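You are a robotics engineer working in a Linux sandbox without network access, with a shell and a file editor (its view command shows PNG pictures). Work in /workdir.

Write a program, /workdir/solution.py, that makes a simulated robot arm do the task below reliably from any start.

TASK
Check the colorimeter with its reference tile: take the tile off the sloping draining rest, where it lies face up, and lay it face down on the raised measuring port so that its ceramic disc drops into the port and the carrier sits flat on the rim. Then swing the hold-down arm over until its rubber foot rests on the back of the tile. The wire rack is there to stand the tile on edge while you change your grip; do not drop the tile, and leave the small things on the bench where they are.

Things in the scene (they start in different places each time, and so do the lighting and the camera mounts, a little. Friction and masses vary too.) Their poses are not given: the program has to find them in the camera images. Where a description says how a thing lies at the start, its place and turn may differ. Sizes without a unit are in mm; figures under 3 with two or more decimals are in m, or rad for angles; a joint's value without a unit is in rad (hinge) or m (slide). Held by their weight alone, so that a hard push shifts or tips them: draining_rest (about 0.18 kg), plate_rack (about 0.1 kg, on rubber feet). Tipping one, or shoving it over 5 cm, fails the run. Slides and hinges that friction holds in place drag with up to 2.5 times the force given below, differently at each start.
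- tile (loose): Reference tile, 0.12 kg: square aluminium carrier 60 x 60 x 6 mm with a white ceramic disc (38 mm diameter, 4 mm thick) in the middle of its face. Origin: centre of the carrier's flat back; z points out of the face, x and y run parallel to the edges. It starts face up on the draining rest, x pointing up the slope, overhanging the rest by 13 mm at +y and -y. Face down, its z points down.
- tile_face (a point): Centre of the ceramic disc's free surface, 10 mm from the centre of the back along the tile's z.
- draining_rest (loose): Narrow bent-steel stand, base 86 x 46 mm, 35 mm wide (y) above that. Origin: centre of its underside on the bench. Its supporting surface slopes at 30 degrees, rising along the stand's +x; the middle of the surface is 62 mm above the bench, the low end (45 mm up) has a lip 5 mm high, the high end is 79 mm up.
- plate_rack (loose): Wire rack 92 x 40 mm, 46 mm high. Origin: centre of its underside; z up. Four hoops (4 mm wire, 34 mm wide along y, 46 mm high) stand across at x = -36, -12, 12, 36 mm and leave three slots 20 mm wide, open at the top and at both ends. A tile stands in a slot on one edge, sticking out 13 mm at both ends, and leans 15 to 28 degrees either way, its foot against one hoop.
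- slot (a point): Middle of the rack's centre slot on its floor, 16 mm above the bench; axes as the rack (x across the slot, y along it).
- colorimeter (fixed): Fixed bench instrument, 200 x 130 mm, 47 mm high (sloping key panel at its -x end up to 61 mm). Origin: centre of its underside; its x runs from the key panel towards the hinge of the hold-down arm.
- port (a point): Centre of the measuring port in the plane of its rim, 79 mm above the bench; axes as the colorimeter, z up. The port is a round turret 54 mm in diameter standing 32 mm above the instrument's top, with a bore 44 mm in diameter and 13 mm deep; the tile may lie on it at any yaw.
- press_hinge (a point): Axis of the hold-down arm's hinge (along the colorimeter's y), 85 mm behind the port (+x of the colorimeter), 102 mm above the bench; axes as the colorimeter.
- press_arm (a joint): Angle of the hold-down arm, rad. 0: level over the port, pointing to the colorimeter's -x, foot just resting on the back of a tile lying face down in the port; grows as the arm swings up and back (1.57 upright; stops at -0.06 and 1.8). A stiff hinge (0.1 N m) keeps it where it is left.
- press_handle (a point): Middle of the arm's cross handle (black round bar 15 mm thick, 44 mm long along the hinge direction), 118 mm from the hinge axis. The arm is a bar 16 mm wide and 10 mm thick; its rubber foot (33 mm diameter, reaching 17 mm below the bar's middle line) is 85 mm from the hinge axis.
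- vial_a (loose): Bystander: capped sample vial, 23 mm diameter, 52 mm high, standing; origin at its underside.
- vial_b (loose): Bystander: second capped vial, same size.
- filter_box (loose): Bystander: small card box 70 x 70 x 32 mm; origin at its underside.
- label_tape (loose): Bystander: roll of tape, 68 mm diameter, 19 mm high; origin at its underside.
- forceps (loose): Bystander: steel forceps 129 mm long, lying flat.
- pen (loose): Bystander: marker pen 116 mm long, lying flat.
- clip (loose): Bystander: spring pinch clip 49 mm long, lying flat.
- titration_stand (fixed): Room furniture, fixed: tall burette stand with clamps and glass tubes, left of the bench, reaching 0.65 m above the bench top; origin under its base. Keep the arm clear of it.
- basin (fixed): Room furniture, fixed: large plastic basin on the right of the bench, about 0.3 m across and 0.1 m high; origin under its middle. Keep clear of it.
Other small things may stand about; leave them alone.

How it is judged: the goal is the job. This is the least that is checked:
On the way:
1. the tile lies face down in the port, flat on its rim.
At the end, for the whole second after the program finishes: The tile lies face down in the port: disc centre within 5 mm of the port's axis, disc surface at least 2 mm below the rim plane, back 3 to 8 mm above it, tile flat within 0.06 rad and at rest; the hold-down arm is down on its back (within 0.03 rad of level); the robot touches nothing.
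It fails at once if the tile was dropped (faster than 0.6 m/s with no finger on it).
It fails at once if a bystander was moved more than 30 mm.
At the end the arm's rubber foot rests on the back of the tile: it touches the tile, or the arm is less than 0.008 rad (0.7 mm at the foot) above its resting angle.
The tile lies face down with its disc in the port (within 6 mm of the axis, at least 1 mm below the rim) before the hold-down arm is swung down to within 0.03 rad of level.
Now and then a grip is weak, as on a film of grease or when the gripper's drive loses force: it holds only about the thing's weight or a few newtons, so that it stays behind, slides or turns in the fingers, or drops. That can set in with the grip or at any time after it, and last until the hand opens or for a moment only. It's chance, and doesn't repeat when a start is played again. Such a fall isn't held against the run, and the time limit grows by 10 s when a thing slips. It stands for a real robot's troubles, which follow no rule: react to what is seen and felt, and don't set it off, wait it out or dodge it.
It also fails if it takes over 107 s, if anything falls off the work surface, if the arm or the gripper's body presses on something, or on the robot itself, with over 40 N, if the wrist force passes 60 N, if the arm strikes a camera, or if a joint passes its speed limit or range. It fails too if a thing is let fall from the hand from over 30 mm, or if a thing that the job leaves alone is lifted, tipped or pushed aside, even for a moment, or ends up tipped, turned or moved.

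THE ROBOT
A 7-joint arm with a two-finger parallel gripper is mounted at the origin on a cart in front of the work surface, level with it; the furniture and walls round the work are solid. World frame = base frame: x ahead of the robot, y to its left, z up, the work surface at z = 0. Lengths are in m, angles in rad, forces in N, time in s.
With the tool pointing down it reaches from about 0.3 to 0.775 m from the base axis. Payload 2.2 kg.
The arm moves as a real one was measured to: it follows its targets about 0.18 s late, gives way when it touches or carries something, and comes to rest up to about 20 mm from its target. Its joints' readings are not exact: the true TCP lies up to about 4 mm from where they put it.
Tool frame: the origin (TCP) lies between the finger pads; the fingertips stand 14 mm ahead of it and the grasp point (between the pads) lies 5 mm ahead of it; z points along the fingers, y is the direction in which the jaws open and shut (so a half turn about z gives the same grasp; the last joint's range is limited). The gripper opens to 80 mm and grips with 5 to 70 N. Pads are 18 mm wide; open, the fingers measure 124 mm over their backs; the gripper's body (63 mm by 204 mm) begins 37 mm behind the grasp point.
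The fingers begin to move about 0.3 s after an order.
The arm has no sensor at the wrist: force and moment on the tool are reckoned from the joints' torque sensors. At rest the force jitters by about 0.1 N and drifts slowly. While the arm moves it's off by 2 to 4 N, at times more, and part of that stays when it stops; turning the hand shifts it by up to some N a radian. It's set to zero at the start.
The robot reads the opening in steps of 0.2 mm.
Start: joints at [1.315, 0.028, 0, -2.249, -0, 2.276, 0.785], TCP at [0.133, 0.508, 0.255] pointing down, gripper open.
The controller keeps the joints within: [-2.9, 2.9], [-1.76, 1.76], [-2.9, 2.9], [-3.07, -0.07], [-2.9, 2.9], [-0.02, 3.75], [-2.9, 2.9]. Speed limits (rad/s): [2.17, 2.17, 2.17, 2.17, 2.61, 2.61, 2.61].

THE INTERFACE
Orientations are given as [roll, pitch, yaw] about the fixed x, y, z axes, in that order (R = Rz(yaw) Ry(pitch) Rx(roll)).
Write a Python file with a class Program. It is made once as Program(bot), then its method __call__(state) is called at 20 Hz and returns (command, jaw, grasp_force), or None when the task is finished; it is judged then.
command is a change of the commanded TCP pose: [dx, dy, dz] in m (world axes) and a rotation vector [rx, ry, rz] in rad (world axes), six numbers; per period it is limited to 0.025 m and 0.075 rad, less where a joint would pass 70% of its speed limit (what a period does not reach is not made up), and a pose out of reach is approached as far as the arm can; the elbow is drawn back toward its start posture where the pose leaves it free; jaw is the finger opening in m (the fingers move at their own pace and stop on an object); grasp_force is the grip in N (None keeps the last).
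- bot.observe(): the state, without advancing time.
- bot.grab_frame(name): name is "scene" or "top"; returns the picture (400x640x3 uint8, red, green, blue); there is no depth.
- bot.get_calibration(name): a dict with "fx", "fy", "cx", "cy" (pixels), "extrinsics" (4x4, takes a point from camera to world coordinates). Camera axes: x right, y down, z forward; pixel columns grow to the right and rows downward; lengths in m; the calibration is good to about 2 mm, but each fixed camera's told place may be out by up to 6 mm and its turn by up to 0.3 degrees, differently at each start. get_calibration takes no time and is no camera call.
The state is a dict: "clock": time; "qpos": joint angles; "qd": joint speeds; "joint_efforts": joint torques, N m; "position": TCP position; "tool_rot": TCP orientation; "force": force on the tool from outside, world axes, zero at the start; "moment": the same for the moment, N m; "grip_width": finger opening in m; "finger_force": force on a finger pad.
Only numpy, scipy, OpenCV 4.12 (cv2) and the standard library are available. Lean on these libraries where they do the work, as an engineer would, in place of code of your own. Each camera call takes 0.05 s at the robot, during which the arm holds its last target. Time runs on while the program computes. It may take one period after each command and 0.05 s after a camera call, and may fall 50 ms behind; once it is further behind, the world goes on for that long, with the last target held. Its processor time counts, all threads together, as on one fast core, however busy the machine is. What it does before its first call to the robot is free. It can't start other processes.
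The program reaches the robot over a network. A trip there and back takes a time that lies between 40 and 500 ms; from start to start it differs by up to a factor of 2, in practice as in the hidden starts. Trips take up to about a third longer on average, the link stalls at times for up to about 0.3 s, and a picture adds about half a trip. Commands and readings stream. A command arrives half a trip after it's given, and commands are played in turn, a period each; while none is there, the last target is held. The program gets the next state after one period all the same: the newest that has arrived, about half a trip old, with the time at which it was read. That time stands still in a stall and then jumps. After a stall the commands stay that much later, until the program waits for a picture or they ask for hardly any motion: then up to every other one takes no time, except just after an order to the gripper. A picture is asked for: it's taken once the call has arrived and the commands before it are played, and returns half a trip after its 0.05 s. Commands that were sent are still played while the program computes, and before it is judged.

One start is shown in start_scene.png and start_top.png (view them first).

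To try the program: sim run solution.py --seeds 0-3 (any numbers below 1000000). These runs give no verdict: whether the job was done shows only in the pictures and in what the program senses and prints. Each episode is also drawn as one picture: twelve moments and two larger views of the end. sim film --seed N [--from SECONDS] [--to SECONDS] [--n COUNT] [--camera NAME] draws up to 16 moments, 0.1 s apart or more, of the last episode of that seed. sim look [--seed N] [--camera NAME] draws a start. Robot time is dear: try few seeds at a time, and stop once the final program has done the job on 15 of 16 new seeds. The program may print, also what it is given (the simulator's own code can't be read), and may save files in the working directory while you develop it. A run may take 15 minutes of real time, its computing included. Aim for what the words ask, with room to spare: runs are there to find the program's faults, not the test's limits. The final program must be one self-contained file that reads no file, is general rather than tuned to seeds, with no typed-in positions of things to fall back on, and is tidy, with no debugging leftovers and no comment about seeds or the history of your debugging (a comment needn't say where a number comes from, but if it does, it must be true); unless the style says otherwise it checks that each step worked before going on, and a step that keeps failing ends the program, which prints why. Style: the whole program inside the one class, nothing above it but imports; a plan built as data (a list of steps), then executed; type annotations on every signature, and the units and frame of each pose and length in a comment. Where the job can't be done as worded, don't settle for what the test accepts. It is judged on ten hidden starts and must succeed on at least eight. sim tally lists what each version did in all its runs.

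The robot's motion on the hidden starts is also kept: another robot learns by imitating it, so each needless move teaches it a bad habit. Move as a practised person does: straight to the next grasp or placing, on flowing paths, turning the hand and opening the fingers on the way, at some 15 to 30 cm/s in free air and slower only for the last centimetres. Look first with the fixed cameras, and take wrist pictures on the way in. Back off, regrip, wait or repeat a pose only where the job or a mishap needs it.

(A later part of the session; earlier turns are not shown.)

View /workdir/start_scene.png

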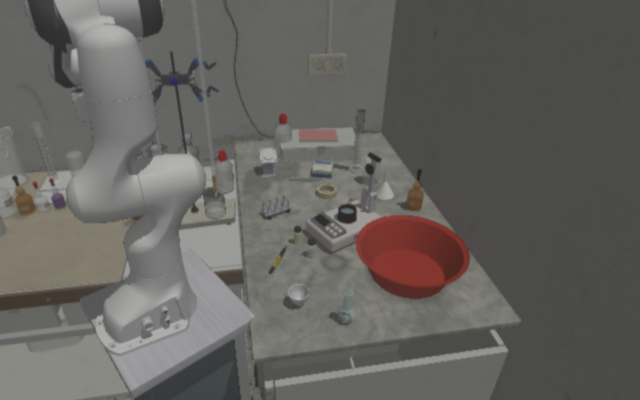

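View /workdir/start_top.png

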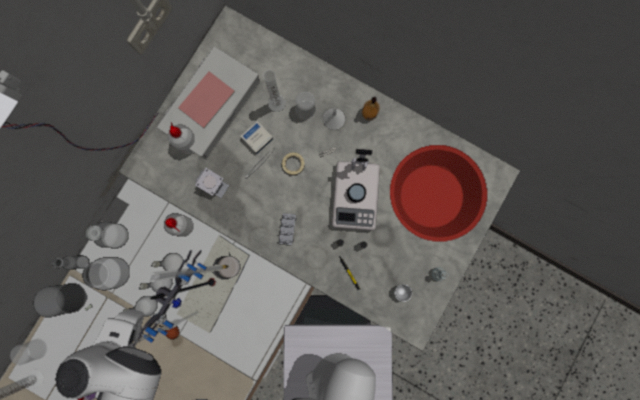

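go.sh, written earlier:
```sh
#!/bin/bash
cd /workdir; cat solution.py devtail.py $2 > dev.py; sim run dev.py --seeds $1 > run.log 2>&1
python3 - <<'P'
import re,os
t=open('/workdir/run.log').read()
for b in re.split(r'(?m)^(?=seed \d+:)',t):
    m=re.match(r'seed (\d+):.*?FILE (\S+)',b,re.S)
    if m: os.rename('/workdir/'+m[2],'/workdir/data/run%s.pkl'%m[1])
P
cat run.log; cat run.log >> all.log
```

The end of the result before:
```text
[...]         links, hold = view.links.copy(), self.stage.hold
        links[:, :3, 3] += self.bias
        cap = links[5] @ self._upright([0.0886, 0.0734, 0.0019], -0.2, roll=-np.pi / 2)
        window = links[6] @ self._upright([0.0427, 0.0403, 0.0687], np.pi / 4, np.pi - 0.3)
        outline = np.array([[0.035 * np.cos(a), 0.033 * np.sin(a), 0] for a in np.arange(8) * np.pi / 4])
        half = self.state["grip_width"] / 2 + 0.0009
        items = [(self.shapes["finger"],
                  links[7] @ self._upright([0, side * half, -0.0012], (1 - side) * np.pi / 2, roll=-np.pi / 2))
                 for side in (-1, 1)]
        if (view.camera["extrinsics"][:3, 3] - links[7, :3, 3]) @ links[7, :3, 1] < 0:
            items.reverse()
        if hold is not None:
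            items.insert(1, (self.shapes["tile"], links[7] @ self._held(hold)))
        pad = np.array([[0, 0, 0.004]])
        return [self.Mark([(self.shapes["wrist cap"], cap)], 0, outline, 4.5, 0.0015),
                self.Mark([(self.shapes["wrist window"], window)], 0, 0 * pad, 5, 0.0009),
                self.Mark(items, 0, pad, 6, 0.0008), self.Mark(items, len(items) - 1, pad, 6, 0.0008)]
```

```bash
cd /workdir; export OMP_NUM_THREADS=1 OPENBLAS_NUM_THREADS=1; python3 - <<'E'
from ed import *
edit('''        change = cv2.GaussianBlur(np.log((view.image + np.float32(20)) / (first.image + np.float32(20))), (0, 0), 0.8)
        changed = (abs(change - np.median(change)).max(2) > 0.05) & np.isinf(view.depth) & np.isinf(first.depth)
''','''        ratio = (view.image + np.float32(20)) / (first.image + np.float32(20))
        change = cv2.GaussianBlur(np.log(ratio), (0, 0), 0.8)
        changed = abs(change - np.median(change)).max(2) > 0.05
        changed &= np.isinf(view.depth) & np.isinf(first.depth)
''','''            odds = sum(self._screw_odds(view, self._frame(poses)) for view in views) + 3 * (abs(poses[:, 4]) < 0.01)
''','''            odds = sum(self._screw_odds(view, self._frame(poses)) for view in views)
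            odds += 3 * (abs(poses[:, 4]) < 0.01)  # lying flat is the likeliest
''','''                    odds += cv2.remap(chart, cells, None, cv2.INTER_LINEAR, borderValue=float(chart.min())).ravel()
''','''                    odds += cv2.remap(chart, cells, None, cv2.INTER_LINEAR,
                                      borderValue=float(chart.min())).ravel()
''','''        """Poses, face down, that put''','''        """Poses (world), face down, that put''',
'''        near = ((abs(np.hypot''','''        # Only spots on the bench, within reach and outside the basin count (m, world).
        near = ((abs(np.hypot''',
'''        xs, ys = np.arange(0.28, 0.82, self.CELL), np.arange(-0.3, 0.52, self.CELL)
''','''        xs, ys = np.arange(0.28, 0.82, self.CELL), np.arange(-0.3, 0.52, self.CELL)  # m, world: the reach
''')
E
cat > drop2.py <<'E'
E
sed -i "s/^DROPS.*/DROPS = {0: [('_stand', 1, 12)], 1: [('_stand', 1, 17)], 2: [('_lay', 1, 62)]}/" drop.py; rm -f data/lock*; ./go.sh 36-38 drop.py | grep -v 'jaw\|FILE\|drawn'
```

```text
seed 36: ran (51.83 s, 3.12 s of it while the program computed)
  peaks (forces smoothed over 0.04 s; joint_speed as a share of its limit): {'wrist_N': 8.78, 'joint_speed': 0.64}
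  printed:
    0.6 == _take (0.33, -0.66, 0.0, '')
    drops [('_lay', 1, 62)]
    7.6 look bias [-3.5  2.8 -0.4] hold None track [ 0.3 -3.8 -0.7  0.  -0. ] cpu 0.13
    9.4 rest err [ 0.3  0.2 -0.6  0.1  0.4] F [-3.5  2.2  0.9]
    10.3 == _stand (0.94, 0.0, -0.02, 'stand')
    14.2 look bias [-3.1 -2.1 -0.1] hold [  -2.5    3.7 -112.4] track [-5.8  3.2 -0.8 -0.6 -0.2] cpu 0.22
    16.0 rest err [ 2.1 -0.9  3.4 -0.1  0.6] F [-3.4 -0.9  5.3]
    16.8 == _take (0.94, -0.35, 0.0, 'stand')
    20.1 look bias [-2.8 -1.6 -0. ] hold None track [-3.1  0.  -0.7 -0.   0.3] cpu 0.09
    21.7 rest err [-0.5  1.5 -0.3 -0.1  0.3] F [-2.6 -0.7  2.4]
    22.7 == _lay (0.9, 0.0, 0.0, 'stand')
    25.7 DROP
    27.0 look bias [-3.4 -0.9 -0.5] hold [  0.    2.6 -53.2] track [-0.   0.9 -0.2  0.1 -0.2] cpu 0.32
    Try 1 failed at 'lay': the tile slipped out of the fingers.
    27.2 == _recover
    27.5 rest err [-0.6  1.5 -0.6  0.1 -0.2] F [-1.4  2.   1.2]
    31.2 find [ 0.52   0.047  0.084 -2.228  0.   ]
    31.2 == _take (0.91, 0.35, 0.0, '')
    34.9 look bias [-3.5 -1.4 -0.9] hold None track [-0.2  0.5 -1.  -0.1 -0.1] cpu 0.18
    36.4 rest err [-1.8  0.3  0.3 -0.2 -0.1] F [-1.3  0.9 -0.2]
    37.2 == _lay (0.27, 0.0, 0.0, '')
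    40.1 look bias [-3.  -2.3 -0.5] hold [  1.6   1.8 -20.5] track [-2.4  0.1 -2.2  0.2  0.1] cpu 0.34
    42.2 rest err [ 0.7 -0.5  1.3 -0.7  0.5] F [-1.7  3.1 -1.8]
    44.7 seat [ 0.2 -1.7 -0.3  0.2 -0.1] -0.8
    44.7 == _swing (-0.04, 0.0, 0.0, '')
    48.5 rest err [0.4 1.7 5.5 0.2 0.7] F [-7.3  2.1  9.5]
    Done: the tile is in the port and the hold-down arm is on it.
seed 37: ran (78.11 s, 6.2 s of it while the program computed)
  peaks (forces smoothed over 0.04 s; joint_speed as a share of its limit): {'wrist_N': 14.1, 'joint_speed': 0.64}
  printed:
    0.5 == _take (0.23, -0.35, 0.0, '')
    drops [('_stand', 1, 12)]
    6.8 look bias [ 2.2  2.4 -0.3] hold None track [-5.7 -3.3 -4.5  0.1  0. ] cpu 0.08
    8.4 rest err [ 0.4  0.6 -0.8  0.1  0.3] F [ 4.9  3.8 -0. ]
    9.2 == _stand (2.95, 0.0, 0.02, '')
    9.7 DROP
    Try 1 failed at 'stand': the tile slipped out of the fingers.
    10.7 == _recover
    11.7 rest err [ 0.7  2.  -0.2 -0.3  0. ] F [ 1.1 -0.5  0.4]
    15.1 find [ 0.53   0.203  0.004 -1.473  3.142]
    15.1 == _take (0.1, -0.75, 0.0, 'stand')
    19.9 look bias [1.9 3.  0.2] hold None track [-2.3 -0.8 -4.2 -0.  -0. ] cpu 0.08
    21.6 rest err [ 0.5  0.6 -0.6 -0.   0.4] F [4.5 4.  0.2]
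    22.4 == _stand (2.95, 0.0, 0.02, '')
    Try 2 failed at 'stand': the tile slipped out of the fingers.
    22.5 == _recover
    22.8 rest err [ 0.3 -0.1  0.  -0.   0.4] F [ 3.4  3.9 -0.8]
    26.6 find [ 0.529  0.218  0.004 -2.992  0.   ]
    26.6 == _take (0.15, -0.58, 0.0, '')
    30.7 look bias [2.3 3.7 0.3] hold None track [-4.3 -2.8 -4.6  0.1  0. ] cpu 0.12
    32.2 rest err [ 0.8 -2.2  0.1 -0.1  0.2] F [ 5.7  6.2 -0.2]
    33.1 == _lay (2.12, 0.0, 0.0, '')
    Try 3 failed at 'lay': the tile slipped out of the fingers.
    33.2 == _recover
    33.5 rest err [ 1.6 -1.9  0.9 -0.1  0.4] F [ 5.8  5.9 -0.8]
    37.2 find [ 0.528  0.238  0.004 -2.923  3.142]
    37.2 == _take (0.22, -0.75, 0.0, 'stand')
    41.5 look bias [ 2.1  4.2 -0.1] hold None track [ 0.2 -0.  -0.6  0.6  0.4] cpu 0.13
    43.1 rest err [ 0.8 -0.6 -0.3  0.4  0.5] F [ 4.5  3.6 -0.2]
    43.9 == _stand (2.94, 0.0, 0.02, '')
    Try 4 failed at 'stand': the tile slipped out of the fingers.
    44.1 == _recover
    44.4 rest err [ 1.1 -1.5 -0.9  0.3  0.6] F [ 3.7  3.7 -0.2]
    48.3 find [0.526 0.25  0.004 1.847 0.   ]
    48.3 == _take (0.28, -0.58, 0.0, 'stand')
    53.1 look bias [ 3.   4.5 -0.6] hold None track [-1.7  1.4 -2.7  0.4  0.3] cpu 0.14
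    54.7 rest err [ 1.5  0.8 -1.7  0.2  0.5] F [5.8 3.3 0.1]
    55.5 == _lay (2.12, 0.0, 0.0, '')
    59.3 look bias [2.5 0.6 0.2] hold [ 2.7  8.5 33.6] track [-1.   4.3 -2.5 -0.3  0.5] cpu 0.27
    61.4 rest err [-0.4  2.6  3.4  0.4  0.3] F [-1.  -4.5  2. ]
    63.8 seat [-0.   2.1  0.2  0.3  0.4] 5.0
    63.8 == _swing (-0.08, 0.0, 0.0, 'lever')
    68.8 rest err [ 2.7  0.2 12.5 -0.   0.9] F [ 0.6  2.1 12.9]
    Try 5 failed at 'swing': the hold-down arm is not resting on the tile.
    70.7 == _recover
    71.0 rest err [1.5 0.2 2.  0.2 0.6] F [ 3.3  2.4 -3.4]
    72.9 == _swing (-0.08, 0.0, 0.0, '')
    74.8 rest err [-0.3  0.6 12.5 -0.1  0.6] F [-2.5  3.2 13.3]
    Try 6 failed at 'swing': the hold-down arm is not resting on the tile.
    Stopped: 6 tries have failed.
seed 38: stopped at 6.32 s: the arm or the gripper's body pressed on something with over 40 N (arm wrist1 on titration_stand_c5) (6.32 s, 0.68 s of it while the program computed)
  peaks (forces smoothed over 0.04 s; joint_speed as a share of its limit): {'wrist_N': 4.59, 'joint_speed': 0.62}
  printed:
    0.7 == _take (0.57, -0.47, 0.0, 'stand')
    drops [('_stand', 1, 17)]
3 run
```

```bash
cd /workdir; export OMP_NUM_THREADS=1 OPENBLAS_NUM_THREADS=1; cat grab.py; grep -n "def load" -A3 common.py; awk '/seed 37: ran/,/seed 38/' run.log | grep jaw; sim film --seed 38 --from 5.2 --to 6.3 --n 4 --camera top; ls -t pics | head -5
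```

```text
import numpy as np, pickle, time
class Program:
    def __init__(s, bot):
        s.bot=bot
    def __call__(s, st):
        d={'st':st}
        for n in ('top','scene'):
            d[n]=[s.bot.grab_frame(n)]
            d[n+'_cal']=s.bot.get_calibration(n)
        f='data/g_%d.pkl'%time.time_ns()
        print('FILE',f, s.bot.observe()['clock'])
        pickle.dump(d,open(f,'wb'))
        return None
2:def load(s): return pickle.load(open('/workdir/data/s%d.pkl'%s,'rb'))
3-def proj(c,P):
4-    T=np.array(c['extrinsics']); q=(np.asarray(P)-T[:3,3])@T[:3,:3]
5-    return np.stack([c['fx']*q[...,0]/q[...,2]+c['cx'],c['fy']*q[...,1]/q[...,2]+c['cy']],-1)
    9.2 jaw 59.5 40.0 err [ 0.5  0.3 -1.3  0.1  0.3]
    22.4 jaw 57.9 40.3 err [ 0.3 -0.1 -0.7  0.   0.3]
    33.1 jaw 57.7 40.2 err [ 0.8 -2.2  0.1 -0.1  0.2]
    43.9 jaw 57.9 40.0 err [ 0.6 -0.7 -0.4  0.4  0.5]
    55.5 jaw 58.6 40.0 err [ 1.1  0.8 -1.9  0.2  0.5]
    62.1 jaw 73.3 0.0 err [-0.9  2.1  2.4  0.3  0.3]
picture: /workdir/pics/part_1_38.png
part_1_38.png
film_46_38.png
film_46_37.png
film_46_36.png
film_43_35.png
```

View /workdir/pics/film_46_38.png

```bash
cd /workdir; export OMP_NUM_THREADS=1 OPENBLAS_NUM_THREADS=1; sim run grab.py --seeds 38 > g.log; f=$(grep -o 'data/g_[0-9]*.pkl' g.log); mv $f data/s38.pkl; python3 off.py '[38]'; sed -i 's/for s in (1,19,6,5)/for s in eval(sys.argv[1])/' t29.py; python3 t29.py '[38]'
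```

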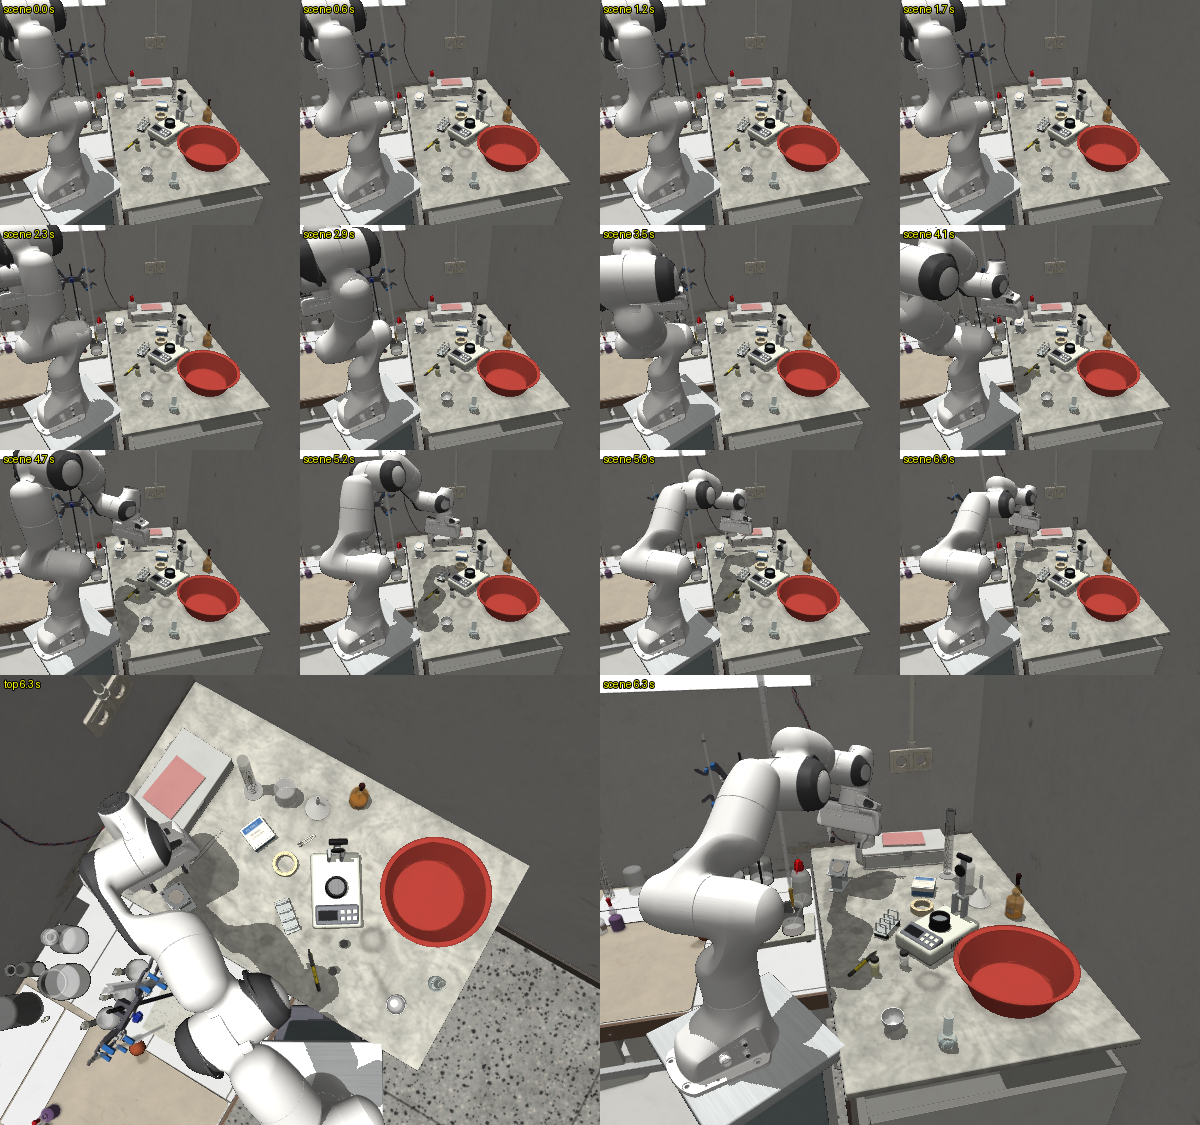

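```text
38 rest ([0.533, 0.382], 0.57) rack ([0.482, 0.092], 0.38) col ([0.554, -0.038], 0.04) t 2.17 0.64
     take hd 0.57 tilt -27 slot 0 ws | stand -11 | 5.4s room -11 (ob 0 at 98%) play 0.14 (j4) vmax 1.64 q [ 0.6  1.  -0.  -1.2  0.   1.7  0.8]
     stand hd 3.52 tilt 43 slot 24 w | stand -12 | 4.5s room -12 (ob 0 at 6%) play 0.49 (j7) vmax 1.67 q [ 0.2  0.8  0.1 -1.7 -0.2  1.7 -2.4]
     take hd 3.52 tilt -20 slot 0 w | stand 115 | 3.0s room 17 (ob 5 at 0%) play 0.15 (j7) vmax 1.20 q [-0.   0.5  0.2 -2.5  0.1  3.3 -2.7]
     lay hd 1.30 tilt 53 slot 0 wl | stand 115 | 4.4s room 7 (ob 2 at 98%) play 0.20 (j7) vmax 1.53 q [-0.5  0.6  0.2 -2.1  1.1  2.2 -1.7]
     swing hd 3.18 tilt 0 slot 0 wl | stand 233 | 4.8s room 9 (ob 2 at 0%) play 0.46 (j7) vmax 1.13 q [-0.2  0.3  0.1 -2.3 -0.   2.6 -2.4]
38 [0.263 0.357 0.   ]
  18.9 [ 0.57 -0.47] stand gap -12 at 66/77 [ 0.6  1.  -0.  -1.2  0.   1.7  0.8] [(np.float64(36.2), np.float64(3.5)), (np.float64(37.5), np.float64(3.5))]
[ 12  17  18  16  26  34  37  39  44  54  59  66  76  87  98 107 108 108
 107 103 101  98  94  88  87  95 109 106  89  76  68  68  78  80  84  84
  76  63  48  33  18   4  -3  -5  -8  -8  -8  -8  -8  -8  -9 -10 -11 -12
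 -11  -5   1   5   5]
```

```bash
cd /workdir; export OMP_NUM_THREADS=1 OPENBLAS_NUM_THREADS=1; cat > t32.py <<'E'
from off import *
from scipy.spatial.transform import Rotation as Ro
for s in (38,1,19,5):
    P=solution.Program(Bot(load(s)));P._survey();h=P._yaw(P.rest);h=(h+1.57)%(2*np.pi)-1.57;tile=P._turned(P.stage.tile,h);n=P._frame(tile)[:3,2];print(s,tile.round(2))
    for tilt in (-20,-27,-33,-38):
        o=[]
        for d in (0,.1,.15,.2,.25):
            a,b,af=P._ways(P.Step('take',h,np.radians(tilt)),P.stage);r=[]
            for pose in (a[-2][0],a[-1][0],af.hand,af.leave[0][0]):
                T=P._nudged(P._frame(pose),np.r_[0,0,0,-d*n]);T[:3,3]=af.hand[:3]+Ro.from_rotvec(-d*n).apply(pose[:3]-af.hand[:3]);q=np.array([.55,.9,0,-1.3,0,1.8,.8])
                for i in range(30): q=P._follow(q,T,4)
                r.append((P._clearance(P._frames(q)[None])[0][0,0]*1e3,q[3]))
            o.append('%s q4 %.2f'%(np.round(r)[:,0].astype(int),max(x[1] for x in r)))
        print('  ',tilt,*o)
E
python3 t32.py
```

```text
38 [ 0.53  0.38  0.06  0.57 -2.62]
   -20 [-11 -23 -25 -27] q4 -1.25 [  1  -9 -12 -13] q4 -1.26 [ 8 -1 -5 -6] q4 -1.27 [15  6  1  1] q4 -1.29 [21 14  8  8] q4 -1.30
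   -27 [ -3  -5 -10 -13] q4 -0.94 [ 7  6  0 -2] q4 -0.96 [15 12  6  5] q4 -0.98 [22 19 13 12] q4 -1.00 [30 27 19 19] q4 -1.02
   -33 [-2 -2 -3 -3] q4 -0.25 [ 9 16 12 10] q4 -0.23 [24 24 17 16] q4 -0.51 [33 31 24 23] q4 -0.56 [40 38 30 30] q4 -0.46
   -38 [12 -1 -3 -2] q4 -0.34 [15 35 15 15] q4 -0.18 [28 34 23 24] q4 -0.27 [36 34 31 31] q4 -0.51 [56 51 38 38] q4 -0.12
1 [ 0.51  0.37  0.06  0.47 -2.62]
   -20 [-11 -19 -23 -26] q4 -1.37 [  0  -8 -13 -14] q4 -1.40 [ 7 -2 -7 -7] q4 -1.41 [14  5 -1 -1] q4 -1.43 [21 12  6  6] q4 -1.45
   -27 [ -9 -12 -17 -18] q4 -1.12 [ 7  3 -3 -3] q4 -1.16 [16 11  4  4] q4 -1.18 [24 19 12 12] q4 -1.20 [33 27 19 19] q4 -1.22
   -33 [ 6  4 -4 -6] q4 -0.79 [19 16  8  7] q4 -0.86 [27 24 15 15] q4 -0.89 [35 31 23 22] q4 -0.93 [44 40 30 30] q4 -0.97
   -38 [-2  9  7  5] q4 -0.10 [23 25 18 17] q4 -0.36 [28 33 25 24] q4 -0.24 [44 41 32 32] q4 -0.54 [53 49 40 40] q4 -0.55
19 [ 0.52  0.38  0.06  0.46 -2.62]
   -20 [ -8 -18 -22 -22] q4 -1.34 [ 3 -3 -9 -9] q4 -1.36 [10  3 -2 -3] q4 -1.38 [17 10  4  3] q4 -1.40 [24 16 10 10] q4 -1.42
   -27 [ -4  -5 -11 -13] q4 -1.07 [11  8  2  1] q4 -1.11 [20 16  9  8] q4 -1.13 [28 23 16 16] q4 -1.16 [37 31 23 23] q4 -1.19
   -33 [11 10  3  1] q4 -0.67 [25 22 14 13] q4 -0.77 [33 29 21 20] q4 -0.82 [41 37 28 27] q4 -0.87 [49 44 35 35] q4 -0.92
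   -38 [33 14 10 10] q4 -0.19 [39 27 24 23] q4 -0.14 [32 36 31 30] q4 -0.22 [50 46 37 37] q4 -0.62 [57 54 45 45] q4 -0.47
5 [ 0.49  0.34  0.06  0.28 -2.62]
   -20 [ -1  -8 -12 -13] q4 -1.63 [10  5  0  0] q4 -1.67 [17 12  6  5] q4 -1.69 [23 19 11 11] q4 -1.71 [29 25 16 16] q4 -1.73
   -27 [14  7  2  1] q4 -1.45 [29 23 15 15] q4 -1.49 [37 30 22 22] q4 -1.52 [44 38 29 28] q4 -1.54 [51 45 34 34] q4 -1.57
   -33 [25 19 13 13] q4 -1.27 [43 37 29 27] q4 -1.32 [51 45 35 35] q4 -1.35 [59 53 42 42] q4 -1.38 [68 61 49 49] q4 -1.42
   -38 [34 31 22 21] q4 -1.09 [52 48 38 37] q4 -1.16 [61 56 46 46] q4 -1.20 [70 65 54 54] q4 -1.23 [80 73 62 61] q4 -1.27
```

```bash
cd /workdir; export OMP_NUM_THREADS=1 OPENBLAS_NUM_THREADS=1; cat > t33.py <<'E'
from rv import *
def tint(P,v,pose):
    T=P._frame(pose);a=np.arange(24)*np.pi/12;ring=np.c_[np.cos(a),np.sin(a),0*a];side=np.sign((v.camera['extrinsics'][:3,3]-T[:3,3])@T[:3,2])
    pts=np.stack([ring*r+[0,0,side*z] for r,z in((.006,.007),(.012,.007),(.0245,.003))])@T[:3,:3].T+T[:3,3]
    px=P._project(v.camera,pts).astype(np.float32);im=cv2.GaussianBlur(np.log(v.image.astype(np.float32)+10),(0,0),.7);c=cv2.remap(im,px,None,cv2.INTER_LINEAR);b=c[...,2]-c[...,0]
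    return round(float(np.median(b[2])-np.median(b[:2])),3)
import re
F={37:[[.53,.203,.004,-1.473,3.142],[.529,.218,.004,-2.992,0],[.528,.238,.004,-2.923,3.142],[.526,.25,.004,1.847,0]],36:[[.52,.047,.084,-2.228,0]],1:[[.45,.106,.007,2.93,0]],2:[[.531,-.127,.006,2.757,0]]*2,7:[[.474,.147,.045,.481,4.2]]}
ims=[]
for s,ps in F.items():
    D,P=loadrun(s)
    for L,p in zip([L for L in D['looks'] if 'find' in L],ps):
        vs=setup(P,L);print(s,'find',[tint(P,v,np.array(p)) for v in vs]);ims.append(np.vstack([stretch(crop(v.image,proj(v.camera,np.array(p[:3])),22,5)) for v in vs]))
cv2.imwrite('z.png',np.hstack(ims)[...,::-1])
for s in (37,36,30,31,32,33,34,35,16,19,4,1,3,7):
    D,P=loadrun(s);L=[L for L in D['looks'] if L['tag']=='_lay' and L['stage'][3] is None][-1];vs=setup(P,L);L0=D['looks'][1];v0=[P._view(v[0],v[1],qof(P,v[2])) for v in D['looks'][0]['views']]
    print(s,'seat',[tint(P,v,L['stage'][2]) for v in vs],'rest',[tint(P,v,L0['stage'][2]) for v in v0])
E
python3 t33.py
```

View /workdir/z.png

```text
37 find [0.0, 0.061]
37 find [-0.0, 0.051]
37 find [0.0, 0.057]
37 find [-0.001, 0.062]
36 find [-0.001, 0.002]
1 find [-0.001, -0.0]
2 find [-0.001, -0.001]
2 find [0.0, 0.007]
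7 find [0.071, 0.066]
37 seat [0.001, 0.08] rest [0.094, 0.079]
36 seat [0.021, -0.002] rest [0.048, 0.048]
30 seat [-0.001, -0.003] rest [0.086, 0.081]
31 seat [-0.0, 0.003] rest [0.071, 0.065]
32 seat [0.001, -0.0] rest [-0.0, -0.0]
33 seat [-0.001, -0.002] rest [0.076, 0.042]
34 seat [-0.0, 0.003] rest [0.093, 0.09]
35 seat [-0.0, -0.002] rest [0.14, 0.138]
16 seat [-0.002, -0.002] rest [0.069, 0.067]
19 seat [0.0, -0.001] rest [0.083, 0.079]
4 seat [0.001, 0.008] rest [0.013, 0.013]
1 seat [-0.018, 0.0] rest [0.074, 0.065]
3 seat [-0.002, 0.005] rest [0.088, 0.079]
7 seat [0.0, -0.002] rest [0.082, 0.068]
```

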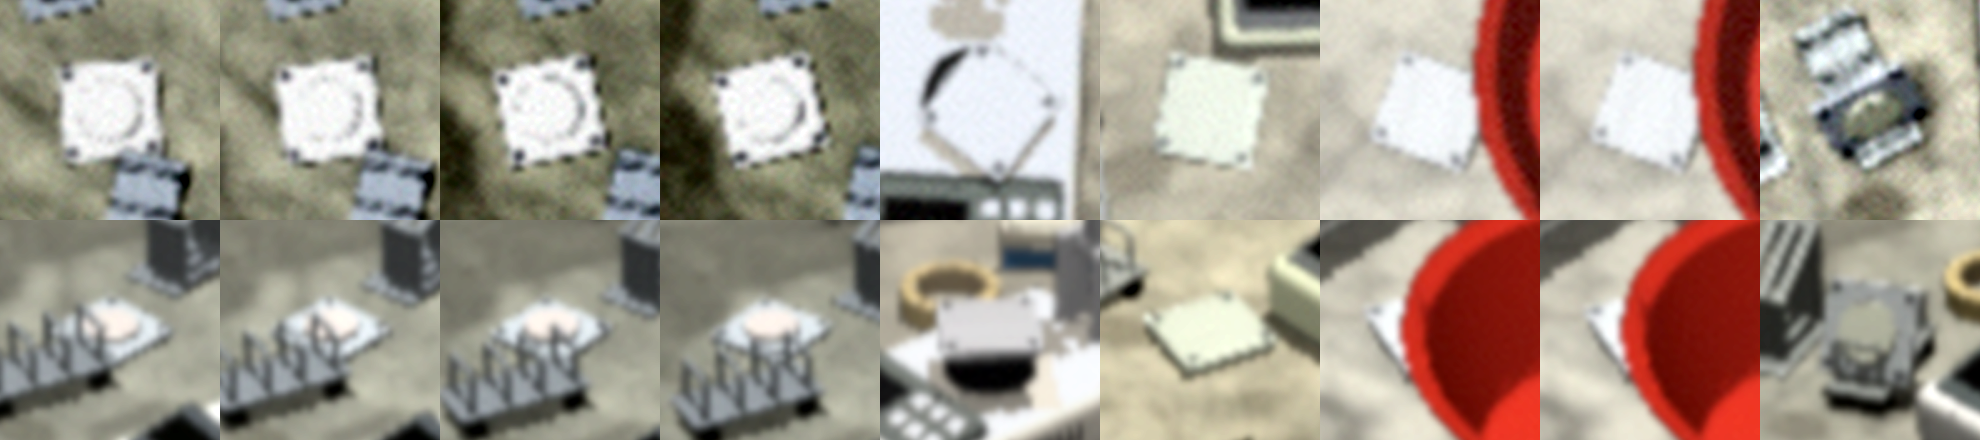

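```bash
cd /workdir; export OMP_NUM_THREADS=1 OPENBLAS_NUM_THREADS=1; python3 - <<'E'
from ed import *
edit("for r,z in((.006,.007),(.012,.007),(.0245,.003))","for r,z in((.011,.007),(.017,.006),(.019,.005),(.021,.004),(.0255,.003))","return round(float(np.median(b[2])-np.median(b[:2])),3)","g=c.mean(2);return round(float(np.median(b[4])-np.median(b[0])),3),round(float(np.percentile(np.minimum(g[0],g[4])-g[1:4].min(0),75)),3)",",(0,0),.7)",",(0,0),.4)",fn='t33.py')
E
python3 t33.py
```

```text
37 find [(-0.001, 0.046), (0.066, 0.069)]
37 find [(0.0, 0.038), (0.058, 0.059)]
37 find [(0.001, 0.073), (0.064, 0.045)]
37 find [(0.002, 0.048), (0.069, 0.045)]
36 find [(-0.0, 0.0), (0.002, -0.005)]
1 find [(-0.0, 0.003), (-0.002, -0.004)]
2 find [(-0.001, -0.0), (-0.007, -0.006)]
2 find [(0.001, 0.001), (0.01, -0.008)]
7 find [(0.077, 0.001), (0.07, 0.017)]
37 seat [(0.003, 0.02), (0.083, 0.081)] rest [(0.098, 0.048), (0.084, 0.107)]
36 seat [(0.022, -0.018), (-0.001, -0.014)] rest [(0.051, 0.018), (0.051, 0.056)]
30 seat [(-0.003, 0.002), (-0.004, 0.001)] rest [(0.087, -0.006), (0.085, -0.027)]
31 seat [(-0.001, 0.001), (0.001, 0.014)] rest [(0.076, 0.015), (0.069, 0.068)]
32 seat [(-0.001, 0.001), (0.0, -0.004)] rest [(0.001, 0.071), (-0.0, 0.103)]
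33 seat [(0.0, 0.001), (-0.001, -0.014)] rest [(0.08, 0.033), (0.044, 0.07)]
34 seat [(-0.001, 0.001), (0.004, -0.002)] rest [(0.098, 0.044), (0.095, 0.097)]
35 seat [(-0.001, 0.0), (-0.001, -0.003)] rest [(0.145, 0.071), (0.143, 0.102)]
16 seat [(-0.002, 0.005), (-0.002, -0.016)] rest [(0.071, 0.02), (0.071, 0.073)]
19 seat [(0.001, 0.004), (-0.002, -0.012)] rest [(0.085, 0.045), (0.082, 0.055)]
4 seat [(0.001, 0.002), (0.01, -0.014)] rest [(0.013, 0.075), (0.014, 0.091)]
1 seat [(-0.009, -0.02), (0.001, 0.003)] rest [(0.079, 0.006), (0.068, 0.039)]
3 seat [(-0.001, 0.002), (0.003, -0.003)] rest [(0.092, 0.01), (0.082, 0.067)]
7 seat [(0.001, 0.001), (-0.001, -0.011)] rest [(0.088, 0.035), (0.07, 0.144)]
```

```bash
cd /workdir; export OMP_NUM_THREADS=1 OPENBLAS_NUM_THREADS=1; cp solution.py old3.py; python3 - <<'E'
from ed import *
edit('''A *pose* is
    [x, y, z, heading, tilt] and describes the hand (origin at the grasp point) or the tile (origin
    in the middle of the carrier) with its y axis level: at tilt 0 its z axis points down, and
    with growing tilt it swings towards the heading. A *hold* is [x, z, tilt] of the tile in the
    hand's axes. A *way* is a list of (pose, speed in m/s on the stretch that leads to it).''',
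'''A *pose* is
    [x, y, z, heading, tilt, roll] and describes the hand (origin at the grasp point) or the tile
    (origin in the middle of the carrier). Roll is the slope of its y axis, nearly always 0. At tilt
    0 its z axis points down, and with growing tilt it swings about y towards the heading. A *hold*
    is [x, z, tilt] of the tile in the hand's axes. A *way* is a list of (pose, speed in m/s on the
    stretch that leads to it).''',
'''gives that thing a wide berth
''','''gives that thing a wide berth
        skew: float = 0.0  # rad by which the grip turns the tile in its plane, clockwise from above
''',
'''        grip = np.r_[tile[:4], step.tilt]
''','''        if step.skew:
            frame = self._frame(tile)
            normal = frame[:3, 2] * np.sign(frame[2, 2])
            tile = self._pose(self._nudged(frame, np.r_[0, 0, 0, -step.skew * normal]), tile[3])
        grip = np.r_[tile[:4], step.tilt, tile[5]]
''',
'''        # The fingertips' lower corners stay above the bench.
        grip[2] = max(grip[2], 0.009 * (np.cos(step.tilt) + abs(np.sin(step.tilt))) + 0.001)
''','''        # For a tile on the bench the fingertips go down until they rest lightly on it.
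        grip[2] = max(grip[2], 0.009 * (np.cos(step.tilt) + abs(np.sin(step.tilt))) - 0.004)
''',
'side * (np.pi / 2 - lean)]','side * (np.pi / 2 - lean), 0]','-side * dip]','-side * dip, 0]',
'np.r_[point[:3], step.heading, 0]','np.r_[point[:3], step.heading, 0, 0]','0.28, step.heading, 0])','0.28, step.heading, 0, 0])',
'height, bearing + turn, 0])','height, bearing + turn, 0, 0])',
'hops[:, 3] / 1.1, hops[:, 4] / 0.8]','hops[:, 3] / 1.1, hops[:, 4:].max(1) / 0.8]',
'''        return np.r_[frame[:3, 3], heading, np.arctan2(frame[2, 0], -frame[2, 2])]''','''        return np.r_[frame[:3, 3], heading, np.arctan2(frame[2, 0], -frame[2, 2]), np.arcsin(frame[2, 1])]''',
'tile[3] + quarters * np.pi / 2, tilt]','tile[3] + quarters * np.pi / 2, tilt, 0]',
'np.stack([x, 0 * x, -z, 0 * x, tilt], -1)','np.stack([x, 0 * x, -z, 0 * x, tilt, 0 * x], -1)',
'self._wrap(tile[4] - hold[2])]','self._wrap(tile[4] - hold[2]), tile[5]]',
'''        lying = [np.r_[pose[:4], pose[4] * (abs(pose[4]) > 0.13) + flip]
                 for pose in lying for flip in (0, np.pi)]
''','''        lying = [np.r_[pose[:4], pose[4] * (abs(pose[4]) > 0.13), 0] for pose in lying]
        lying = [self._flipped(pose) if self._disc_shows(views, self._flipped(pose)) else pose
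                 for pose in lying]
''','lean * self.LEAN_REST]','lean * self.LEAN_REST, 0]',
'''np.c_[middles, np.full(len(first), height), heading, np.full(len(first), tilt)])''','''np.column_stack(np.broadcast_arrays(*middles.T, height, heading, tilt, 0)))''',
'self.draws[:, :5] * [0.003, 0.003, 0.0012, 0.05, 0.03]','self.draws * [0.003, 0.003, 0.0012, 0.05, 0.03, 0]',
'''        tile, odds = self._locate_tile(self._views(), after.tile)
''','''        views = self._views()
        tile, odds = self._locate_tile(views, after.tile)
''','''        if odds < -3 or not self._seated(tile):
''','''        if odds < -3 or not self._seated(tile) or self._disc_shows(views, self._flipped(tile)):
''',
'''    def _hold(self, hand''','''    @staticmethod
    def _flipped(tile: np.ndarray) -> np.ndarray:
        """Pose of a tile in the same place with its other side up."""
        return tile + [0, 0, 0, 0, np.pi, 0]

    def _hold(self, hand''',
'''    def _hand_marks(self''','''    def _disc_shows(self, views: list, pose: np.ndarray) -> bool:
        """Whether the disc's yellowish tint or shaded wall shows where a tile pose would put it."""
        frame, angles = self._frame(pose), np.arange(24) * np.pi / 12
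        # Rings on the disc, three on its wall, and on the carrier: radius and z in the tile's axes, m.
        rings = [(0.011, 0.007), (0.017, 0.006), (0.019, 0.005), (0.021, 0.004), (0.0255, 0.003)]
        points = np.array([[[r * np.cos(a), r * np.sin(a), z] for a in angles] for r, z in rings])
        points = points @ frame[:3, :3].T + frame[:3, 3]
        signs = 0.0
        for view in views:
            if self._unit(view.camera["extrinsics"][:3, 3] - pose[:3]) @ frame[:3, 2] > 0.3:
                colours = np.log(10 + cv2.remap(np.float32(view.image), np.float32(
                    self._project(view.camera, points)), None, cv2.INTER_LINEAR))
                blue, grey = np.median(colours[..., 2] - colours[..., 0], 1), colours.mean(2)
                wall = np.percentile(np.minimum(grey[0], grey[4]) - grey[1:4].min(0), 75)
                signs += max(blue[4] - blue[0] + wall, 0)
        return signs > 0.055

    def _hand_marks(self''',
'''        """Cost of an outer slot, of hiding the port from the cameras, or of coming near small things."""
''','''        """Cost of a skewed grip, an outer slot, hiding the port, or coming near small things."""
        if step.skew:
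            return 2 + 10 * step.skew
''',
'''        return grown, [(route, step._replace(avoid=name)) for (route, step), gap in zip(trials, gaps)
                       for name, index in (("stand", 0), ("lever", -1)) if gap[index] < 0.02]
''','''        return grown, [(route, other) for (route, step), gap in zip(trials, gaps)
                       for other in self._variants(step, route[2], gap[0], gap[-1])]

    def _variants(self, step: Step, stage: Stage, stand_gap: float, lever_gap: float) -> list:
        """Versions of a step that may widen its narrow gaps (m)."""
        variants = [step._replace(avoid="lever")] if lever_gap < 0.02 else []
        if stand_gap < 0.02:
            # A skewed grip on a lying tile leans the forearm away from the stand.
            lying = step.action == "take" and abs(np.cos(stage.tile[4])) > 0.8
            variants += [step._replace(avoid="stand", skew=skew) for skew in (0, 0.12, 0.2) if lying or not skew]
        return variants
''','''        costs = (8 * (np.clip(1 - gaps / wanted, 0, None) ** 2).sum(1)
''','''        squeeze = np.clip(1 - gaps / wanted, 0, None) ** 2
        costs = (8 * squeeze.sum(1) + 8 * squeeze[:, 0]
''','with a detour for those that cut it fine','with variants of those that cut it fine')
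method('_frame','''
    @staticmethod
    def _frame(pose: np.ndarray) -> np.ndarray:
        """Frames of poses of any batch shape."""
        x, y, z, heading, tilt, roll = np.moveaxis(pose, -1, 0)
        (ch, ct, cr), (sh, st, sr) = np.cos([heading, tilt, roll]), np.sin([heading, tilt, roll])
        rows = [[ch * ct - sh * sr * st, sh * cr, ch * st + sh * sr * ct, x],
                [sh * ct + ch * sr * st, -ch * cr, sh * st - ch * sr * ct, y],
                [cr * st, sr, -cr * ct, z], [0 * x, 0 * x, 0 * x, 0 * x + 1]]
        return np.moveaxis(np.array(rows), (0, 1), (-2, -1))
''')
import solution,numpy as np
P=solution.Program(None);p=np.array([.1,.2,.3,.5,-2.4,.2]);T=P._frame(p);print(P._pose(T,0),np.linalg.det(T),np.abs(T[:3,:3]@T[:3,:3].T-np.eye(3)).max())
E
sed -i 's/\[1e3,1e3,1e3,57.3,57.3\]/[1e3,1e3,1e3,57.3,57.3,57.3]/; s/\*1e3,0,0\]/*0,0,0,0]/; s/\[1e3, 1e3, 1e3, 57.3, 57.3\]/[1e3, 1e3, 1e3, 57.3, 57.3, 57.3]/; s/\[1e3, 1e3, 1e3, 57, 57\]/[1e3, 1e3, 1e3, 57, 57, 57]/' devtail.py
sed -i 's/step.avoid\[:1\]/step.avoid[:1]+str(step.skew)/' off.py
python3 off.py '[*range(24),38]' > off.log; grep -c swing off.log; awk '{for(i=1;i<=NF;i++) if(($i=="room" && $(i+1)<6) || ($i=="stand" && $(i-1)=="|" && $(i+1)<20)|| $0~/ws0\.[12]/) {print;break}}' off.log | cut -c1-150; awk '/rest/{print $NF}' off.log | sort -n | tail -2
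cat > t28.py <<'E'
from rv import *;import time
from multiprocessing import Pool
def job(s):
    D,P=loadrun(s);L0=D['looks'][0];P.first_views=[P._view(v[0],v[1],qof(P,v[2])) for v in L0['views']];o=''
    for L in [L for L in D['looks'] if 'find' in L]:
        vs=setup(P,L);P.rack=L['find']['rack'];t=time.time()
        try:r=P._find_tile(vs).round(3)
        except P.Failure:r=None
        o+='%s %.1fs %s\n'%(s,time.time()-t,r)
    for L in [L for L in D['looks'] if L['tag']=='_lay' and L['stage'][3] is None]: o+='%s disc %s\n'%(s,P._disc_shows(setup(P,L),P._flipped(np.r_[L['stage'][2],0][:6])))
    return o
np.set_printoptions(precision=3)
print(''.join(Pool(4).map(job,eval(sys.argv[1]))))
E
python3 t28.py 2,1,3,7,36,37,30,31,32,33,34,35,16,19,4,0,11
```

```text
[ 0.1  0.2  0.3  0.5 -2.4  0.2] 1.0 2.220446049250313e-16
25
     take hd 0.47 tilt -38 slot 0 ws0.2 | stand 29 | 5.4s room 7 (ob 3 at 99%) play 0.00 (j4) vmax 2.04 q [ 0.5  1.1  0.1 -1.   0.2  1.5  1. ]
     take hd 0.28 tilt -43 slot 0 w0.0 | stand 14 | 4.9s room 8 (ob 3 at 98%) play 0.13 (j4) vmax 2.41 q [ 0.5  1.   0.  -1.2  0.2  1.5  1. ]
     lay hd -0.44 tilt 40 slot 0 w0.0 | stand 10 | 3.8s room 10 (ob 0 at 18%) play 0.22 (j6) vmax 2.18 q [ 0.7  0.7 -0.6 -2.4  0.1  3.5  1.4]
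     take hd 0.46 tilt -33 slot 0 ws0.2 | stand 23 | 5.4s room 9 (ob 3 at 99%) play 0.14 (j4) vmax 1.83 q [ 0.5  1.   0.1 -1.2  0.2  1.6  1. ]
     lay hd 1.41 tilt 53 slot 0 wl0.0 | stand 78 | 4.2s room 5 (ob 2 at 98%) play 0.34 (j6) vmax 1.07 q [-0.4  0.6  0.1 -2.1  1.   2.1 -1.8]
     lay hd 0.93 tilt 53 slot 0 wl0.0 | stand 55 | 4.6s room 4 (ob 6 at 48%) play 0.36 (j4) vmax 1.23 q [-0.   0.3 -0.1 -2.6  1.9  2.3 -2. ]
     take hd 0.57 tilt -27 slot 0 ws0.2 | stand 9 | 5.4s room 9 (ob 0 at 96%) play 0.14 (j4) vmax 1.67 q [ 0.5  1.   0.  -1.2  0.1  1.7  0.9]
     stand hd 3.52 tilt 44 slot 24 ws0 | stand 9 | 4.8s room 9 (ob 0 at 4%) play 0.49 (j7) vmax 1.44 q [ 0.2  0.8  0.1 -1.6 -0.2  1.7 -2.4]
0.97
0.98
multiprocessing.pool.RemoteTraceback: 
"""
Traceback (most recent call last):
  File "/workdir/t28.py", line 4, in job
    D,P=loadrun(s);L0=D['looks'][0];P.first_views=[P._view(v[0],v[1],qof(P,v[2])) for v in L0['views']];o=''
                                                                     ~~~^^^^^^^^
  File "/workdir/rv.py", line 11, in qof
    T=np.linalg.inv(prev)@links[k];q.append(np.arctan2(-T[0,1],T[0,0]));prev=links[k]
      ~~~~~~~~~~~~~~~~~~~^~~~~~~~~
ValueError: matmul: Input operand 1 has a mismatch in its core dimension 0, with gufunc signature (n?,k),(k,m?)->(n?,m?) (size 640 is different from 4)
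"""

The above exception was the direct cause of the following exception:

Traceback (most recent call last):
  File "/workdir/t28.py", line 13, in <module>
    print(''.join(Pool(4).map(job,eval(sys.argv[1]))))
                  ~~~~~~~~~~~^^^^^^^^^^^^^^^^^^^^^^^
ValueError: matmul: Input operand 1 has a mismatch in its core dimension 0, with gufunc signature (n?,k),(k,m?)->(n?,m?) (size 640 is different from 4)
```

```bash
cd /workdir; export OMP_NUM_THREADS=1 OPENBLAS_NUM_THREADS=1; python3 - <<'E'
from ed import *
edit('''            variants += [step._replace(avoid="stand", skew=skew) for skew in (0, 0.12, 0.2) if lying or not skew]
''','''            skews = (0, 0.12, 0.2, 0.27) if lying else (0,)
            variants += [step._replace(avoid="stand", skew=skew) for skew in skews]
''')
E
python3 t28.py 2,1,3,7,36,37,30,31,32,33,34,35,16,19,4 | tr '\n' ';'; echo; cat > t34.py <<'E'
from off import *
for s,h,t in ((5,.28,-43),(5,.28,-38),(38,.57,-27)):
    P=solution.Program(Bot(load(s)));P._survey()
    for av,sk in(('',0),('stand',0),('stand',.12),('stand',.27)):
        step=P.Step('take',h,np.radians(t),0,av,sk);g,_=P._rehearse([((0.,[],P.stage,P.joints),step)]);a,b,af=P._ways(step,P.stage);q=P.joints;Q=[]
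        for T in P._frame(P._timed(P.stage.hand,a+b+af.leave)): q=P._follow(q,T);Q.append(q)
        print(s,t,av,sk,[round(x[0],1) for x in g],(P._clearance(P._frames(np.array(Q)))[0][40::3,0]*1e3).round().astype(int),'q4 %.2f'%np.array(Q)[:,3].max())
E
python3 t34.py
```

```text
2 1.3s None;2 1.3s None;2 1.4s [ 0.531 -0.127  0.006  2.757  0.     0.   ];2 1.5s [ 0.531 -0.127  0.005  2.759  0.     0.   ];1 1.3s [0.45  0.106 0.007 2.93  0.    0.   ];1 disc False;3 1.3s [ 0.544  0.254  0.064 -2.736  2.614  0.   ];3 1.4s [ 0.542  0.261  0.064 -2.717  2.607  0.   ];3 1.5s [ 0.51   0.066  0.046 -0.188 -1.271  0.   ];3 disc False;7 1.4s [0.474 0.147 0.045 0.481 4.2   0.   ];7 disc False;36 1.3s [ 0.52   0.047  0.084 -2.228  0.     0.   ];36 disc False;37 1.3s [ 0.53   0.203  0.004 -1.473  3.142  0.   ];37 1.3s [ 0.529  0.218  0.004 -2.992  3.142  0.   ];37 1.5s [ 0.528  0.238  0.004 -2.923  3.142  0.   ];37 1.3s [0.526 0.25  0.004 1.847 3.142 0.   ];37 disc True;30 disc False;31 disc False;32 disc False;33 disc False;34 disc False;35 disc False;16 disc False;19 disc False;4 disc False;;
5 -43  0 [np.float64(9.1)] [100  96  88  90 107  87  47  19  19  21  26  26  35  34  33  31  29  27
  26  25  24  25] q4 -0.93
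5 -43 stand 0 [np.float64(23.7)] [100  96  88  90 109  93  75  74  89  98  94  77  60  47  39  36  34  32
  30  28  27  32  45  52] q4 -0.91
5 -43 stand 0.12 [np.float64(27.6)] [100  96  88  90 109  94  77  80  97 110 109  93  76  63  55  53  51  49
  47  45  45  52  66  72] q4 -1.02
5 -43 stand 0.27 [np.float64(28.2)] [100  96  88  90 109  94  81  87 108 124 126 111  95  81  75  72  71  69
  67  65  65  75  90  95] q4 -1.18
5 -38  0 [np.float64(10.1)] [100  96  88  90 107  88  47  18  14  14  19  19  21  21  20  18  17  16
  15  14  17  18] q4 -1.14
5 -38 stand 0 [np.float64(26.0)] [100  96  88  90 109  93  74  73  87  94  86  66  46  31  24  22  21  20
  18  17  17  24  39  45] q4 -1.13
5 -38 stand 0.12 [np.float64(23.5)] [100  96  88  90 109  93  77  80  97 107 100  81  61  46  40  39  38  36
  35  33  35  46  61  64] q4 -1.21
5 -38 stand 0.27 [np.float64(27.4)] [100  96  88  90 109  94  80  88 109 121 115  97  79  65  60  58  57  55
  53  53  56  70  82  84] q4 -1.33
38 -27  0 [np.float64(36.1)] [101  96  88  90 108  92  52  21  -8  -9 -10  -3  -6  -8  -9  -8  -8  -8
 -10 -12 -14 -18 -17] q4 -1.00
38 -27 stand 0 [np.float64(33.5)] [101  96  88  90 109  97  76  67  78  83  84  70  48  25   4  -4  -8  -8
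  -8  -8  -9 -11 -12  -9   1   5] q4 -0.99
38 -27 stand 0.12 [np.float64(24.1)] [101  96  88  90 109  98  78  71  84  92  96  83  62  40  20   8   5   4
   3   2   1  -1   0   9  20  23] q4 -1.02
38 -27 stand 0.27 [np.float64(12.6)] [101  96  88  90 110  98  81  76  92 103 110  99  78  57  37  25  22  21
  20  18  17  16  19  32  43  44] q4 -1.10
```

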